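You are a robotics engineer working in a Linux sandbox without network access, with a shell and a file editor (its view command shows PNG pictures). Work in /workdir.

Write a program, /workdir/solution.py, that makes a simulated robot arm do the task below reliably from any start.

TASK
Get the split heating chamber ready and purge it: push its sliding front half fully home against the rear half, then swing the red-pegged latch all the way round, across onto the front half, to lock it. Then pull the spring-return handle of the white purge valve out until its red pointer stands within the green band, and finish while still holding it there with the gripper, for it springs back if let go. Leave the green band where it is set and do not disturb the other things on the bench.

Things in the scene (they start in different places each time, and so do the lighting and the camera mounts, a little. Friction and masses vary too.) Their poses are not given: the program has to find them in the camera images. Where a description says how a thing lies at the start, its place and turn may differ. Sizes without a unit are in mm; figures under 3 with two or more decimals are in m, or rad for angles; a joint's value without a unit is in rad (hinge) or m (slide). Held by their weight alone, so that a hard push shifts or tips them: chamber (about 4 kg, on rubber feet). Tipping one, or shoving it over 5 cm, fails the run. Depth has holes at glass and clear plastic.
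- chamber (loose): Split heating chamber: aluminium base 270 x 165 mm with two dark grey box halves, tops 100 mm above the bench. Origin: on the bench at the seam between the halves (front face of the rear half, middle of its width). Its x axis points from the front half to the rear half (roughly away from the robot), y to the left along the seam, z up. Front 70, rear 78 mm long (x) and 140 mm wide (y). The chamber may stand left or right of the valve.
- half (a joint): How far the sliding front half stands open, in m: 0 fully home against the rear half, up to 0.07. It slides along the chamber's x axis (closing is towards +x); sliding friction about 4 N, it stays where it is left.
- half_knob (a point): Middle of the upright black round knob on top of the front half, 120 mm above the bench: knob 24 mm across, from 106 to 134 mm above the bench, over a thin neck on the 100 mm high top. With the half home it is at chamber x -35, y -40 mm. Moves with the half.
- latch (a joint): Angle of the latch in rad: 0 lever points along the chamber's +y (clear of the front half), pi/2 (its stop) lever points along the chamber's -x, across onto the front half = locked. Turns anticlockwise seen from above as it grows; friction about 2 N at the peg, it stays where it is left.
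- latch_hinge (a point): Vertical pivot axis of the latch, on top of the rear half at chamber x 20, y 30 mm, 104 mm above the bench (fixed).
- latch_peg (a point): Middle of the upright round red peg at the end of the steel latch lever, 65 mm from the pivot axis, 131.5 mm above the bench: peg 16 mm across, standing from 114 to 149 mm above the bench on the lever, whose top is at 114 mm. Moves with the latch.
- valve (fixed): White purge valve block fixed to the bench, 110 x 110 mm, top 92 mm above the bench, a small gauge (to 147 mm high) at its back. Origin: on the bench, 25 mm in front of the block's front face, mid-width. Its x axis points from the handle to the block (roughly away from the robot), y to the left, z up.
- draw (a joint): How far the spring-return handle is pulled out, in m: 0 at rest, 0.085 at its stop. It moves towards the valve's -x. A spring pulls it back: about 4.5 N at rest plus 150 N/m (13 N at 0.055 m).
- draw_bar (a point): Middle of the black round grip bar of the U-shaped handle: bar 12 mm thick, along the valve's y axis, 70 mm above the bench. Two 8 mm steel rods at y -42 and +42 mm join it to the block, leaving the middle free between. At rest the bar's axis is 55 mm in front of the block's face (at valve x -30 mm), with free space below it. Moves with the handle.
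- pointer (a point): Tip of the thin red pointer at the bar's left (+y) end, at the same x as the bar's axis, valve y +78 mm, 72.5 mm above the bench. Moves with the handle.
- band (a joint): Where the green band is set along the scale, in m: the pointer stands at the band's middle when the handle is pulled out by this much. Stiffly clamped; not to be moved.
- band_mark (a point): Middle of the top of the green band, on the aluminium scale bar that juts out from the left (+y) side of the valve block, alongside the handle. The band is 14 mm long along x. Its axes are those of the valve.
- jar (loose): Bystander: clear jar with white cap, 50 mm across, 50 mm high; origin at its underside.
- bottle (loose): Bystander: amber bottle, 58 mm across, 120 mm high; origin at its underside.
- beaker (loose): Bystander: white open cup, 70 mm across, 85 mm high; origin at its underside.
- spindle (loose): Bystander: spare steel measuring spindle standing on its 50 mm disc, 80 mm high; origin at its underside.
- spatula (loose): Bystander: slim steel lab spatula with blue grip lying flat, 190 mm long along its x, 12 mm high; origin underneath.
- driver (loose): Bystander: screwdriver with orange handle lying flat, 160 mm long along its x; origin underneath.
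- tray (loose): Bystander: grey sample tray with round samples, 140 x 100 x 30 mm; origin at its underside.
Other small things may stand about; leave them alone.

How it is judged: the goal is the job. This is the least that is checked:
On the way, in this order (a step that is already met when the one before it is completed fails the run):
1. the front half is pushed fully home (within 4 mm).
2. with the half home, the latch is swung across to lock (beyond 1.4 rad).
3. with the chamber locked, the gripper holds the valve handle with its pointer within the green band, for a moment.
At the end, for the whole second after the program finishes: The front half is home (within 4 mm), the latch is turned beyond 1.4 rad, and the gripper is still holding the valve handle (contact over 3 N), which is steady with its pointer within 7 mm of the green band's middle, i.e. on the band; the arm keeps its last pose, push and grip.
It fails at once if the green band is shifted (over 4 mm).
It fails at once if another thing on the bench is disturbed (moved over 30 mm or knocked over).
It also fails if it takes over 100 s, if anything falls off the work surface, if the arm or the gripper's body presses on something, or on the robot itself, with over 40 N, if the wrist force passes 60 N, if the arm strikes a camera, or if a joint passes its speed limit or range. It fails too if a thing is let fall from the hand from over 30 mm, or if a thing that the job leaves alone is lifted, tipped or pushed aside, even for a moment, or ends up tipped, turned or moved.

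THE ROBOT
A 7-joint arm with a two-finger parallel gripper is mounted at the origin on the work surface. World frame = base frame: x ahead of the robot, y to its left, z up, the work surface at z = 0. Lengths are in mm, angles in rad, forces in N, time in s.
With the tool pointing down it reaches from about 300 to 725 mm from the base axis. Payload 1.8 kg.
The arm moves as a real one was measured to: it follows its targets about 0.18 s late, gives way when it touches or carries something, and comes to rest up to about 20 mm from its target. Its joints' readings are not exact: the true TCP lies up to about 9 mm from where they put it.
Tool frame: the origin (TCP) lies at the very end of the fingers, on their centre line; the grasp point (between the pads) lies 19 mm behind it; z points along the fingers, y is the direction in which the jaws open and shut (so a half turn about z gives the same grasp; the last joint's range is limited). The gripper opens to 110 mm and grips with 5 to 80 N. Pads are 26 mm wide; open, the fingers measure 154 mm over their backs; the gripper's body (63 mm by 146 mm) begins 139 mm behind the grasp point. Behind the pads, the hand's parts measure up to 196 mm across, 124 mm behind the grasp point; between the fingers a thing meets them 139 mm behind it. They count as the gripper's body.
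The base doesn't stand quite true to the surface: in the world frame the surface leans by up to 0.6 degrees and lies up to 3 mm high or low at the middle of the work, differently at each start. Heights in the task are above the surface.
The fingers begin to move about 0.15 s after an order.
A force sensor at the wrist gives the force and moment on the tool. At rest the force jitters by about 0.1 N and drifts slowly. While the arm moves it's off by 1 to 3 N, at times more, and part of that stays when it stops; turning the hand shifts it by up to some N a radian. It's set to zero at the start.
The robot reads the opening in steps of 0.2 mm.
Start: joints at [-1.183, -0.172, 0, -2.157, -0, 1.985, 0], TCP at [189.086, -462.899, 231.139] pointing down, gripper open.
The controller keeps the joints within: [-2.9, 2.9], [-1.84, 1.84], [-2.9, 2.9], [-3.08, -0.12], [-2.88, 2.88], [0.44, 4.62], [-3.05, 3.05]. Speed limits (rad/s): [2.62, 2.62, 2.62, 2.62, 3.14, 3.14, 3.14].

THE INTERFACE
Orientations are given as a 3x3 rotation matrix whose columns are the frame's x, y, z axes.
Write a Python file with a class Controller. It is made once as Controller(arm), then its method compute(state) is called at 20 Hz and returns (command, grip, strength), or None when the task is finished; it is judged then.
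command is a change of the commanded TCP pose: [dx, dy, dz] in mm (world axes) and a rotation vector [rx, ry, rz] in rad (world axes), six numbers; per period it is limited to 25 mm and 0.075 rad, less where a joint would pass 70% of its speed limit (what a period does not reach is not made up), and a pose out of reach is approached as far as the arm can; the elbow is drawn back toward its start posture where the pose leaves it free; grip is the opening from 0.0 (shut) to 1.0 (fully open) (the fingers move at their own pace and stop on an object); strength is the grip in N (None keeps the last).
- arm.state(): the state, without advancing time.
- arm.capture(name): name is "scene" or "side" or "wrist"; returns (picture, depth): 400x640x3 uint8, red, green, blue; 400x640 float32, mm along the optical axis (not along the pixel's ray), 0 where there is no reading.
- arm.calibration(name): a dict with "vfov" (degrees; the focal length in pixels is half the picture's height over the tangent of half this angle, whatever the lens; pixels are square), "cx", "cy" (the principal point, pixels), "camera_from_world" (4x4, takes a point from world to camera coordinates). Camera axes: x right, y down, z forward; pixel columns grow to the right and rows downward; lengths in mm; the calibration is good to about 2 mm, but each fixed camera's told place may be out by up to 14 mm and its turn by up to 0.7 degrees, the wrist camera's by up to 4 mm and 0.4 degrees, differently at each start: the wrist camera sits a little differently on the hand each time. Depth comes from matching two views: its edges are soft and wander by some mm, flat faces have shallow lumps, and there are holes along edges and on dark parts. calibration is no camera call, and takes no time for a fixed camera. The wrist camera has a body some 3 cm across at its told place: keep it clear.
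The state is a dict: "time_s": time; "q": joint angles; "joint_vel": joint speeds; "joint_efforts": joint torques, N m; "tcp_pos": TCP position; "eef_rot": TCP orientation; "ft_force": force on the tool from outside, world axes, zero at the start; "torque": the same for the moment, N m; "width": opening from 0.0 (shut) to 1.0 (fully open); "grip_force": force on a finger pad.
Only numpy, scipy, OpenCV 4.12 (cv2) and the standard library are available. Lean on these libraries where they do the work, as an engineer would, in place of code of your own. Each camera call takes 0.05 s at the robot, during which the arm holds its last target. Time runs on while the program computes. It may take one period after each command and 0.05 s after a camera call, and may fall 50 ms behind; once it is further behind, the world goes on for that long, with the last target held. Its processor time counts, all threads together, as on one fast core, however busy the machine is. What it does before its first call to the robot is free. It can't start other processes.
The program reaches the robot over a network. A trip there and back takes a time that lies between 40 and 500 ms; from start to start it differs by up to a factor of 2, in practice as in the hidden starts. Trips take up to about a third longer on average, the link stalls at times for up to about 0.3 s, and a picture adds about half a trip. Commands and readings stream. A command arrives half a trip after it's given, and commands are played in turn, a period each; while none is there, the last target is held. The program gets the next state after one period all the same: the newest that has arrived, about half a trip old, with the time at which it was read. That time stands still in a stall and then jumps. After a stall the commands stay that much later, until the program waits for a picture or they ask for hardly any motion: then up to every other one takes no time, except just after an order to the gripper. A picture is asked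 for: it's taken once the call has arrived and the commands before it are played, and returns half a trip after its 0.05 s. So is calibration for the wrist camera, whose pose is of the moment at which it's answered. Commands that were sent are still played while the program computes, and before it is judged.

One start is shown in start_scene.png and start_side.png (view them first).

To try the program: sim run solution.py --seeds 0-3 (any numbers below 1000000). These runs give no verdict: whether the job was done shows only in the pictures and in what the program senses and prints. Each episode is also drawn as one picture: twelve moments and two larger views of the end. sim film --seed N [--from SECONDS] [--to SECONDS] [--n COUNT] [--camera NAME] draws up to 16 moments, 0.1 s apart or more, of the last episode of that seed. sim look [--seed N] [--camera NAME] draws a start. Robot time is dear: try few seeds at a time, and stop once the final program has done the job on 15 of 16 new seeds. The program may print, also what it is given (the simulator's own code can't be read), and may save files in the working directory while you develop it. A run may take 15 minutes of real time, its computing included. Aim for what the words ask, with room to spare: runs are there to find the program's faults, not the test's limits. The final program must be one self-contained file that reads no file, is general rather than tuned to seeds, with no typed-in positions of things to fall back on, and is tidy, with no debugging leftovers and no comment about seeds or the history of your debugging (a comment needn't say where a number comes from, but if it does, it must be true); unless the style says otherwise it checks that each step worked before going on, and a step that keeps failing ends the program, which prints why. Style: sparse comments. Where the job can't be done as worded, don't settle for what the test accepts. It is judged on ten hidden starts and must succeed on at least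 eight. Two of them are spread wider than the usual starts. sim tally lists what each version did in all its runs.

```bash
cd /workdir; ls -la; sim --help; nproc; python3 -c "import sys;print(sys.version)"
```

View /workdir/start_scene.png

View /workdir/start_side.png

```text
total 676
drwxr-xr-x  3 agent agent   4096 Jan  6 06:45 .
drwxr-xr-x 23 root  root    4096 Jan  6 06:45 ..
drwxr-xr-x  2 agent agent   4096 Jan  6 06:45 pics
-rw-r--r--  1 agent agent 326550 Jan  1  1970 start_scene.png
-rw-r--r--  1 agent agent 349080 Jan  1  1970 start_side.png
usage: sim [-h] {run,look,film,tally} ...

positional arguments:
  {run,look,film,tally}

options:
  -h, --help            show this help message and exit
4
3.13.15 (main, Aug  5 2026, 12:25:43) [GCC 15.3.0]
```

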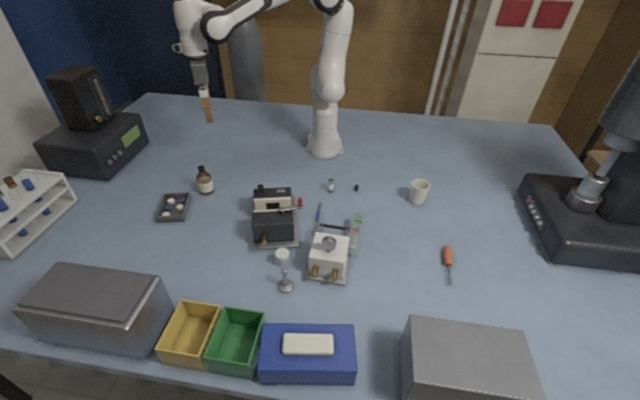

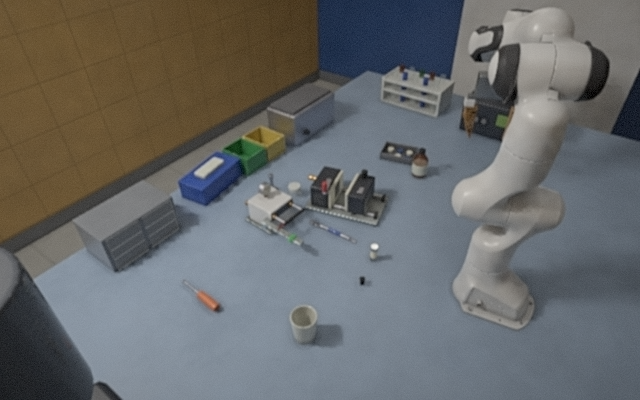

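```bash
cd /workdir; for c in run look film tally; do sim $c --help; done; ls pics; python3 -c "import cv2,scipy,numpy;print(cv2.__version__,scipy.__version__,numpy.__version__)"; python3 -c "import matplotlib"; sim look --seed 1 --camera wrist
```

```text
usage: sim run [-h] [--seeds SEEDS] [--film] program

positional arguments:
  program

options:
  -h, --help     show this help message and exit
  --seeds SEEDS
  --film
usage: sim look [-h] [--seed SEED] [--camera CAMERA]

options:
  -h, --help       show this help message and exit
  --seed SEED
  --camera CAMERA
usage: sim film [-h] [--seed SEED] [--from START] [--to STOP] [--n N]
                [--camera CAMERA]

options:
  -h, --help       show this help message and exit
  --seed SEED
  --from START
  --to STOP
  --n N
  --camera CAMERA
usage: sim tally [-h] [program]

positional arguments:
  program

options:
  -h, --help  show this help message and exit
4.12.0 1.16.1 2.3.5
picture: /workdir/pics/look_1.png
Traceback (most recent call last):
  File "<string>", line 1, in <module>
    import matplotlib
ModuleNotFoundError: No module named 'matplotlib'
```

```bash
cd /workdir; cp pics/look_1.png pics/w1.png; for s in 1 2 3 4 5 6; do sim look --seed $s --camera scene; done; python3 -c "
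import cv2,numpy as np
ims=[cv2.imread(f'pics/look_{s}.png') for s in range(1,7)]
print(ims[0].shape)
cv2.imwrite('pics/m.png',np.vstack([np.hstack(ims[i:i+2]) for i in (0,2,4)]))"
```

View /workdir/pics/w1.png

View /workdir/pics/m.png

```text
picture: /workdir/pics/look_2.png
picture: /workdir/pics/look_3.png
picture: /workdir/pics/look_4.png
picture: /workdir/pics/look_5.png
picture: /workdir/pics/look_6.png
picture: /workdir/pics/look_7.png
(400, 640, 3)
```

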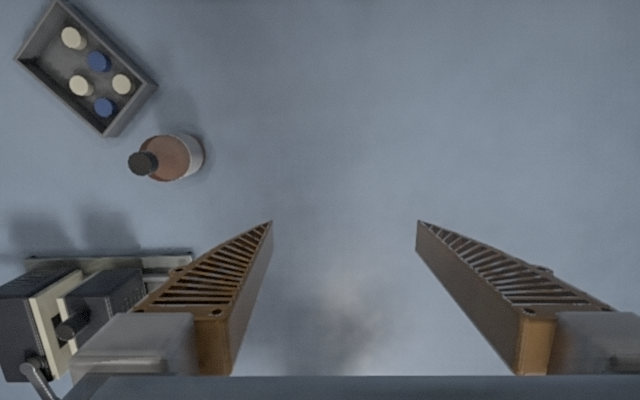

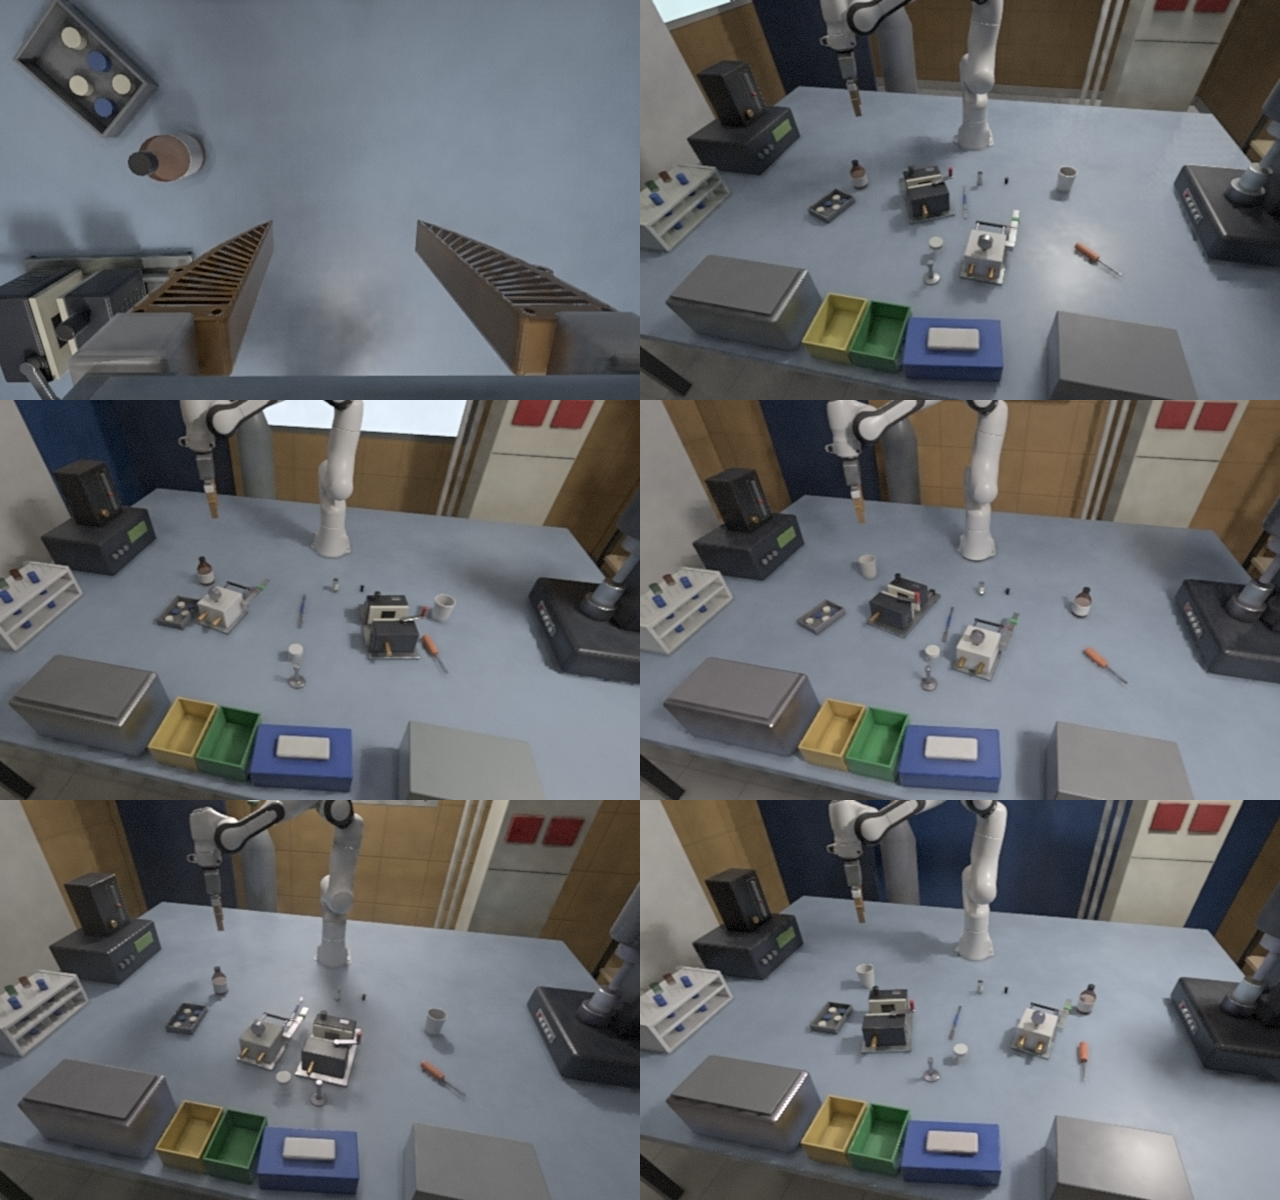

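```bash
mkdir -p /workdir/dev /workdir/data; cd /workdir; cat > dev/probe1.py <<'E'
import numpy as np, pickle, time, os, glob
from scipy.spatial.transform import Rotation as Rot
class Controller:
    def __init__(s, arm):
        s.arm=arm; s.log=[]; s.caps=[]; s.g=s.run(); s.st=arm.state()
        s.p=np.array(s.st['tcp_pos'],float); s.R=np.array(s.st['eef_rot'],float); s.grip=1.0
    def cap(s,n):
        t0=s.arm.state()['time_s']
        im,d=s.arm.capture(n); c=s.arm.calibration(n); st=s.arm.state()
        s.caps.append(dict(name=n,im=im,d=d,cal=c,st=st)); print(n,t0,st['time_s'])
    def move(s,p,R,T):
        p0,R0=s.p.copy(),s.R.copy(); rv=Rot.from_matrix(R@R0.T).as_rotvec(); n=int(T*20); a0=0
        for i in range(1,n+1):
            u=i/n; a=u*u*(3-2*u)
            dp=(np.array(p)-p0)*(a-a0); dr=rv*(a-a0); a0=a
            s.p=s.p+dp; s.R=Rot.from_rotvec(dr).as_matrix()@s.R
            yield np.r_[dp,dr]
    def wait(s,T):
        for i in range(int(T*20)): yield np.zeros(6)
    def run(s):
        print(s.st)
        for n in('scene','side','wrist'): s.cap(n)
        print(s.caps[-1]['cal'])
        c=np.linalg.inv(s.caps[-1]['cal']['camera_from_world'])
        T=np.eye(4);T[:3,:3]=s.R;T[:3,3]=s.p
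        tc=np.linalg.inv(T)@c; print(tc.round(3))
        sg=np.sign(tc[0,3])
        R=np.array([[sg,0,0],[0,-sg,0],[0,0,-1.]])
        yield from s.move([400,-200,300],R,3); yield from s.wait(1.5); s.cap('wrist')
        yield from s.move([400,0,300],R,1.5); yield from s.wait(1.5); s.cap('wrist')
        yield from s.move([400,200,300],R,1.5); yield from s.wait(1.5); s.cap('wrist')
        yield from s.move([480,150,200],R,1.5); yield from s.wait(1.5); s.cap('wrist')
        yield from s.move([480,-150,200],R,2); yield from s.wait(1.5); s.cap('wrist')
        for k in range(3):
            yield from s.move(s.p+[5,0,0],R,.3); yield from s.wait(1)
        for k in range(3):
            yield from s.move(s.p+[-5,0,0],R,.3); yield from s.wait(1)
        s.grip=0; yield from s.wait(2); s.cap('wrist'); s.cap('side')
    def compute(s,st):
        s.st=st
        try: c=next(s.g)
        except StopIteration:
            pickle.dump((s.log,s.caps),open('/workdir/data/p1_%d.pkl'%len(glob.glob('/workdir/data/p1_*')),'wb')); return None
        s.log.append((st,s.p.copy(),s.R.copy(),s.grip))
        return c,s.grip,20
E
sim run dev/probe1.py --seeds 1; ls data pics
```

```text
seed 1: ran (33.7 s)
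  peaks (forces smoothed over 0.04 s; joint_speed as a share of its limit): {'wrist_N': 0.83, 'joint_speed': 0.14}
  printed:
    {'time_s': 0.0, 'q': array([-1.18299968e+00, -1.63324464e-01,  2.74495119e-06, -2.15620206e+00,
            2.54260887e-06,  1.98547275e+00, -5.59516419e-07]), 'joint_vel': array([-6.71718896e-04,  5.76798323e-04,  6.55136733e-04,  1.32383159e-03,
            4.81801675e-04,  8.75996421e-04, -6.37177912e-06]), 'joint_efforts': array([  0.20360689, -28.23005129,   0.08715917,  25.84000807,
             0.77266366,   2.82359148,  -0.05781922]), 'tcp_pos': array([ 188.90108896, -462.4416448 ,  227.21734251]), 'eef_rot': array([[ 3.78141297e-01, -9.25743662e-01, -2.79838817e-03],
           [-9.25718277e-01, -3.78151652e-01,  6.85562877e-03],
           [-7.40477000e-03, -1.87728110e-06, -9.99972584e-01]]), 'ft_force': array([0., 0., 0.]), 'torque': array([ 0.00359513, -0.0082255 ,  0.0024336 ]), 'grip_force': 0.0, 'width': 1.0002533936651583}
    scene 0.0 0.2583
    side 0.2583 0.6583
    wrist 0.6583 1.275
    {'vfov': 67.00236293196166, 'cx': 316.1560635895655, 'cy': 201.04045349001868, 'camera_from_world': array([[-9.25757037e-01, -3.78117825e-01, -9.04827355e-04,
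             2.53229358e+01],
           [-3.66469800e-01,  8.96644291e-01,  2.48453015e-01,
             4.52251679e+02],
           [-9.31332051e-02,  2.30338719e-01, -9.68643526e-01,
             5.78259565e+02],
           [ 0.00000000e+00,  0.00000000e+00,  0.00000000e+00,
             1.00000000e+00]])}
    [[-0.00000e+00 -9.70000e-01 -2.41000e-01  8.05710e+01]
     [ 1.00000e+00  0.00000e+00 -1.00000e-03 -2.48960e+01]
     [ 1.00000e-03 -2.41000e-01  9.70000e-01 -2.21172e+02]
     [ 0.00000e+00  0.00000e+00  0.00000e+00  1.00000e+00]]
    wrist 5.7833 6.4167
    wrist 9.425 10.0667
    wrist 13.0583 13.7
    wrist 16.6917 17.325
    wrist 20.825 21.4667
    wrist 31.2583 31.8917
    side 31.8917 32.2917
seed 1 drawn, picture: /workdir/pics/film_1_1.png
1 run
data:
p1_0.pkl

pics:
film_1_1.png
look_1.png
look_2.png
look_3.png
look_4.png
look_5.png
look_6.png
look_7.png
m.png
w1.png
```

```bash
cd /workdir; cat > dev/v1.py <<'E'
import pickle,numpy as np,cv2
np.set_printoptions(precision=3,suppress=True,linewidth=150)
log,caps=pickle.load(open('data/p1_0.pkl','rb'))
rows=[]
for c in caps:
    d=c['d']; lo,hi=np.percentile(d[d>0],[1,97]); 
    dv=cv2.applyColorMap(np.clip((d-lo)/(hi-lo)*255,0,255).astype('u1'),cv2.COLORMAP_TURBO); dv[d==0]=0
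    rows.append(np.hstack([c['im'][...,::-1],dv]))
    T=np.eye(4);T[:3,:3]=c['st']['eef_rot'];T[:3,3]=c['st']['tcp_pos']
    W=np.linalg.inv(c['cal']['camera_from_world'])
    print(c['name'],c['cal']['vfov'],W[:3,3],(np.linalg.inv(T)@W)[:3,3])
cv2.imwrite('pics/a.png',np.vstack(rows[:2]+rows[3:5]));cv2.imwrite('pics/b.png',np.vstack(rows[5:9]))
from scipy.spatial.transform import Rotation as Rot
for i,(st,p,R,g) in enumerate(log):
    if i%6==0: print(i,round(st['time_s'],2),p,st['tcp_pos']-p,Rot.from_matrix(st['eef_rot']@R.T).as_rotvec(),st['ft_force'],round(st['width'],3))
E
python3 dev/v1.py
```

View /workdir/pics/a.png

View /workdir/pics/b.png

```text
scene 61.19602845284934 [1409.243  181.725  835.527] [ -139.359 -1373.317  -607.289]
side 49.48221480633692 [-107.952  926.014 1022.006] [-1403.456  -250.239  -784.418]
wrist 67.00236293196166 [ 243.035 -529.129  447.787] [  80.571  -24.897 -221.171]
wrist 67.00236293196166 [ 479.776 -174.714  518.749] [  80.571  -24.897 -221.172]
wrist 67.00236293196166 [484.525  25.516 522.873] [  80.572  -24.896 -221.173]
wrist 67.00236293196166 [476.18  223.652 517.831] [  80.569  -24.898 -221.173]
wrist 67.00236293196166 [559.251 175.122 418.524] [  80.572  -24.894 -221.173]
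wrist 67.00236293196166 [ 555.914 -123.68   418.678] [  80.57   -24.896 -221.172]
wrist 67.00236293196166 [ 567.938 -127.57   417.15 ] [  80.57   -24.896 -221.171]
side 49.48221480633692 [-107.952  926.014 1022.006] [ -611.048 -1065.987  -829.864]
0 0.0 [ 189.075 -462.225  227.277] [-0.174 -0.216 -0.06 ] [ 0.     0.    -0.001] [0. 0. 0.] 1.0
6 1.58 [ 196.851 -452.559  229.958] [-7.95  -9.884 -2.74 ] [ 0.     0.    -0.045] [-0.134 -0.033  0.053] 1.0
12 1.88 [ 214.337 -430.82   235.987] [-23.273 -30.733  -8.77 ] [ 0.     0.001 -0.137] [-0.658  0.303  0.528] 1.0
18 2.17 [ 239.    -400.158  244.49 ] [-32.422 -53.777 -15.987] [-0.003  0.003 -0.213] [ 1.002  0.873 -0.497] 1.0
24 2.48 [ 268.308 -363.722  254.595] [-38.899 -67.24  -18.82 ] [-0.01   0.004 -0.259] [ 0.68   0.267 -0.607] 1.0
30 2.78 [ 299.726 -324.662  265.428] [-43.388 -72.38  -19.188] [-0.012  0.006 -0.285] [0.193 0.703 1.478] 1.0
36 3.08 [ 330.722 -286.127  276.114] [-43.601 -72.637 -19.162] [-0.011  0.004 -0.293] [ 0.12  -0.023 -0.763] 1.0
42 3.38 [ 358.763 -251.266  285.782] [-38.682 -65.848 -17.568] [-0.011  0.001 -0.27 ] [ 0.35  -0.574 -0.371] 1.0
48 3.67 [ 381.316 -223.229  293.558] [-33.362 -55.514 -17.973] [-0.013 -0.002 -0.233] [ 0.011  1.07  -1.081] 1.0
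54 3.98 [ 395.846 -205.164  298.568] [-23.925 -39.624 -16.178] [-0.014 -0.004 -0.169] [-0.495  1.577 -1.445] 1.0
60 4.28 [ 400. -200.  300.] [ -9.632 -19.443  -8.932] [-0.018 -0.009 -0.08 ] [ 0.713  1.666 -0.262] 1.0
66 4.58 [ 400. -200.  300.] [-0.284 -5.722 -4.245] [-0.019 -0.012 -0.024] [1.199 1.438 0.562] 1.0
72 4.88 [ 400. -200.  300.] [ 2.124 -2.544 -4.221] [-0.016 -0.013 -0.014] [0.534 1.127 0.006] 1.0
78 5.18 [ 400. -200.  300.] [ 2.523 -1.846 -4.357] [-0.01  -0.016 -0.013] [0.416 1.323 0.439] 1.0
84 5.48 [ 400. -200.  300.] [ 3.19  -0.542 -4.185] [-0.006 -0.018 -0.01 ] [0.303 1.356 0.062] 1.0
90 5.78 [ 400.    -199.348  300.   ] [ 3.7   -0.172 -4.142] [-0.001 -0.021 -0.008] [ 0.42   1.107 -0.065] 1.0
96 6.72 [ 400.    -172.415  300.   ] [  3.918 -26.571  -4.154] [ 0.001 -0.022 -0.004] [0.113 1.119 0.195] 1.0
102 7.03 [ 400.    -119.881  300.   ] [  5.262 -73.226  -4.503] [ 0.003 -0.018  0.008] [ 0.387  0.594 -0.117] 1.0
108 7.33 [400.    -60.948 300.   ] [ 10.764 -98.943  -2.848] [ 0.001 -0.005  0.016] [0.131 0.145 0.425] 1.0
114 7.63 [400.    -14.815 300.   ] [ 12.536 -84.511  -0.822] [-0.004 -0.002  0.02 ] [-0.137  1.095 -0.041] 1.0
120 7.93 [400.   0. 300.] [ 10.869 -42.123  -0.065] [-0.007 -0.006  0.021] [0.399 0.997 0.681] 1.0
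126 8.23 [400.   0. 300.] [ 9.779 -8.106 -0.255] [-0.01  -0.008  0.022] [ 0.132  2.437 -0.558] 1.0
132 8.53 [400.   0. 300.] [ 9.163 -1.802 -0.574] [-0.005 -0.008  0.02 ] [ 0.183  1.31  -0.019] 1.0
138 8.82 [400.   0. 300.] [ 8.59   0.374 -0.089] [ 0.008 -0.01   0.017] [0.391 0.933 0.018] 1.0
144 9.13 [400.   0. 300.] [7.816 1.31  0.209] [ 0.009 -0.01   0.017] [ 0.323  1.151 -0.016] 1.0
150 9.43 [400.      0.652 300.   ] [7.199 0.592 0.456] [ 0.009 -0.01   0.017] [ 0.266  1.358 -0.101] 1.0
156 10.37 [400.     27.585 300.   ] [  6.501 -26.22    0.684] [ 0.009 -0.01   0.017] [ 0.267  1.199 -0.053] 1.0
162 10.67 [400.     80.119 300.   ] [  6.364 -70.341   0.701] [ 0.01  -0.009  0.015] [0.098 0.567 0.035] 1.0
168 10.97 [400.    139.052 300.   ] [  3.841 -93.491  -0.387] [-0.003 -0.007  0.015] [0.678 1.075 1.379] 1.0
174 11.27 [400.    185.185 300.   ] [ -3.611 -83.042  -3.011] [-0.014 -0.004  0.017] [ 0.773  1.338 -0.056] 1.0
180 11.57 [400. 200. 300.] [ -6.096 -44.819  -2.324] [-0.018 -0.003  0.017] [ 0.202  1.317 -0.376] 1.0
186 11.86 [400. 200. 300.] [ -5.843 -11.529  -2.753] [-0.014  0.002  0.018] [-0.018  1.91   0.493] 1.0
192 12.16 [400. 200. 300.] [-5.655 -3.128 -3.366] [-0.006  0.008  0.018] [ 0.697  1.341 -0.125] 1.0
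198 12.47 [400. 200. 300.] [-6.009 -2.502 -2.404] [0.002 0.01  0.016] [0.406 1.173 0.344] 1.0
204 12.76 [400. 200. 300.] [-6.424 -2.239 -2.347] [0.001 0.011 0.016] [0.194 1.447 0.363] 1.0
210 13.06 [400.261 199.837 299.674] [-6.706 -2.154 -2.075] [0.001 0.011 0.016] [0.215 1.202 0.243] 1.0
216 13.99 [411.034 193.104 286.207] [-17.524   4.676  11.335] [0.002 0.011 0.016] [0.624 1.345 0.203] 1.0
222 14.3 [432.047 179.97  259.941] [-34.204  16.041  35.73 ] [0.002 0.008 0.015] [0.046 1.332 0.255] 1.0
228 14.6 [455.621 165.237 230.474] [-38.565  21.888  48.838] [ 0.002  0.004 -0.004] [ 0.904  1.839 -0.178] 1.0
234 14.9 [474.074 153.704 207.407] [-33.587  19.853  41.268] [ 0.001  0.006 -0.015] [0.705 0.611 0.043] 1.0
240 15.2 [480. 150. 200.] [-18.196  11.048  20.15 ] [ 0.002  0.008 -0.015] [ 0.373  0.569 -1.238] 1.0
246 15.5 [480. 150. 200.] [-6.06   3.605  1.188] [ 0.002  0.012 -0.014] [ 1.061  0.978 -0.662] 1.0
252 15.8 [480. 150. 200.] [-4.895  2.765 -1.618] [ 0.002  0.013 -0.014] [ 0.388  1.136 -0.33 ] 1.0
258 16.09 [480. 150. 200.] [-4.86   2.713 -1.613] [ 0.001  0.013 -0.014] [ 0.012  1.098 -0.216] 1.0
264 16.4 [480. 150. 200.] [-4.798  2.516 -1.613] [ 0.001  0.013 -0.014] [ 0.246  1.037 -0.155] 1.0
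270 16.69 [480.    149.447 200.   ] [-4.679  2.699 -1.613] [ 0.001  0.013 -0.015] [0.218 1.098 0.174] 1.0
276 17.62 [480.    125.653 200.   ] [-4.545 26.07  -1.612] [ 0.001  0.013 -0.016] [0.115 1.314 0.007] 1.0
282 17.92 [480.     75.534 200.   ] [-2.817 70.662 -1.594] [ 0.001  0.013 -0.013] [ 0.68   2.157 -0.176] 1.0
288 18.23 [480.     11.241 200.   ] [ 3.713 98.855 -2.735] [ 0.     0.015 -0.011] [0.335 1.763 0.584] 1.0
294 18.52 [480.    -55.078 200.   ] [  4.937 103.553  -2.523] [ 0.001  0.016 -0.012] [-0.291  1.549  1.008] 1.0
300 18.82 [ 480.    -111.272  200.   ] [ 3.544 93.611 -1.48 ] [ 0.003  0.014 -0.013] [0.436 0.376 0.234] 1.0
306 19.12 [ 480.    -145.191  200.   ] [-2.015 65.506 -2.141] [ 0.008  0.012 -0.013] [ 0.111 -0.307 -1.082] 1.0
312 19.42 [ 480. -150.  200.] [-7.403 26.074 -1.183] [ 0.012  0.005 -0.013] [0.33  0.76  0.194] 1.0
318 19.73 [ 480. -150.  200.] [-6.94   4.085 -1.299] [ 0.008  0.005 -0.014] [ 0.235  0.788 -0.207] 1.0
324 20.02 [ 480. -150.  200.] [-6.219  3.576 -2.019] [ 0.005  0.007 -0.011] [ 0.402  1.241 -0.193] 1.0
330 20.32 [ 480. -150.  200.] [-6.29   2.978 -1.627] [ 0.001  0.007 -0.011] [ 0.351  1.162 -0.393] 1.0
336 20.62 [ 480. -150.  200.] [-6.553  1.998 -1.477] [-0.002  0.008 -0.011] [ 0.381  0.858 -0.155] 1.0
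342 21.57 [ 482.5 -150.   200. ] [-9.503  0.617 -1.536] [-0.007  0.01  -0.009] [ 0.478  0.998 -0.07 ] 1.0
348 21.86 [ 485. -150.  200.] [-11.979   0.592  -1.538] [-0.007  0.01  -0.009] [0.39  1.234 0.138] 1.0
354 22.17 [ 485. -150.  200.] [-8.288  0.261 -1.245] [-0.01   0.009 -0.008] [0.785 1.465 0.024] 1.0
360 22.46 [ 485. -150.  200.] [-7.205 -0.088 -1.967] [-0.01   0.01  -0.009] [0.584 1.059 0.028] 1.0
366 22.77 [ 485.37 -150.    200.  ] [-7.553 -0.23  -1.827] [-0.01   0.01  -0.009] [0.413 1.33  0.238] 1.0
372 23.07 [ 490. -150.  200.] [-12.161  -0.198  -1.747] [-0.01   0.01  -0.009] [0.499 1.623 0.141] 1.0
378 23.37 [ 490. -150.  200.] [-9.876 -0.002 -1.266] [-0.01   0.009 -0.009] [0.227 0.947 0.126] 1.0
384 23.67 [ 490. -150.  200.] [-6.991 -0.131 -1.913] [-0.011  0.009 -0.008] [ 0.371  1.225 -0.017] 1.0
390 23.97 [ 490. -150.  200.] [-6.906 -0.394 -1.969] [-0.011  0.009 -0.009] [0.71  1.496 0.059] 1.0
396 24.27 [ 494.63 -150.    200.  ] [-11.501  -0.367  -1.916] [-0.011  0.009 -0.009] [ 0.423  1.193 -0.103] 1.0
402 24.57 [ 495. -150.  200.] [-11.148  -0.291  -1.652] [-0.011  0.009 -0.009] [ 0.139  1.147 -0.113] 1.0
408 24.86 [ 495. -150.  200.] [-7.049 -0.184 -1.626] [-0.011  0.008 -0.007] [0.657 1.002 0.15 ] 1.0
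414 25.17 [ 495. -150.  200.] [-6.617 -0.544 -2.098] [-0.011  0.008 -0.008] [0.557 1.21  0.088] 1.0
420 25.47 [ 492.5 -150.   200. ] [-4.041 -0.548 -2.012] [-0.011  0.008 -0.008] [0.461 1.268 0.022] 1.0
426 25.76 [ 490. -150.  200.] [-1.543 -0.561 -2.002] [-0.011  0.008 -0.009] [0.582 1.254 0.075] 1.0
432 26.05 [ 490. -150.  200.] [-1.932 -1.82  -1.997] [-0.012  0.008 -0.009] [0.958 1.026 0.087] 1.0
438 26.36 [ 490. -150.  200.] [-2.01  -2.076 -1.99 ] [-0.012  0.008 -0.009] [ 0.607  1.266 -0.343] 1.0
444 26.67 [ 489.63 -150.    200.  ] [-1.601 -1.948 -1.983] [-0.012  0.008 -0.009] [ 0.491  1.041 -0.001] 1.0
450 26.97 [ 485. -150.  200.] [ 3.018 -1.983 -1.977] [-0.012  0.008 -0.009] [ 0.358  1.054 -0.211] 1.0
456 27.25 [ 485. -150.  200.] [ 2.806 -2.667 -1.974] [-0.012  0.008 -0.009] [ 0.409  1.141 -0.079] 1.0
462 27.56 [ 485. -150.  200.] [ 2.505 -3.627 -1.97 ] [-0.012  0.008 -0.009] [ 0.542  1.166 -0.248] 1.0
468 27.87 [ 485. -150.  200.] [ 2.584 -3.372 -1.967] [-0.012  0.008 -0.009] [ 0.323  1.339 -0.178] 1.0
474 28.16 [ 480.37 -150.    200.  ] [ 7.202 -3.41  -1.965] [-0.012  0.008 -0.009] [ 0.609  1.221 -0.06 ] 1.0
480 28.46 [ 480. -150.  200.] [ 7.443 -3.617 -2.025] [-0.012  0.008 -0.009] [ 0.635  1.153 -0.04 ] 1.0
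486 28.77 [ 480. -150.  200.] [ 5.012 -4.402 -3.16 ] [-0.011  0.011 -0.009] [ 0.7    1.203 -0.022] 1.0
492 29.06 [ 480. -150.  200.] [ 4.831 -4.119 -2.856] [-0.011  0.011 -0.009] [ 0.622  1.414 -0.291] 1.0
498 29.36 [ 480. -150.  200.] [ 4.802 -4.1   -2.881] [-0.011  0.011 -0.009] [ 0.677  1.319 -0.263] 1.0
504 29.66 [ 480. -150.  200.] [ 4.797 -4.103 -2.885] [-0.011  0.011 -0.009] [ 0.795  1.43  -0.182] 1.0
510 29.96 [ 480. -150.  200.] [ 4.8   -4.093 -2.883] [-0.011  0.011 -0.009] [ 0.68   1.449 -0.222] 0.076
516 30.27 [ 480. -150.  200.] [ 4.798 -4.091 -2.884] [-0.011  0.011 -0.009] [ 0.681  1.457 -0.137] 0.005
522 30.57 [ 480. -150.  200.] [ 4.8   -4.084 -2.884] [-0.011  0.011 -0.009] [ 0.63   1.357 -0.221] 0.005
528 30.86 [ 480. -150.  200.] [ 4.801 -4.082 -2.882] [-0.011  0.011 -0.009] [ 0.738  1.506 -0.127] 0.005
534 31.17 [ 480. -150.  200.] [ 4.801 -4.078 -2.882] [-0.011  0.011 -0.009] [ 0.673  1.472 -0.206] 0.005
```

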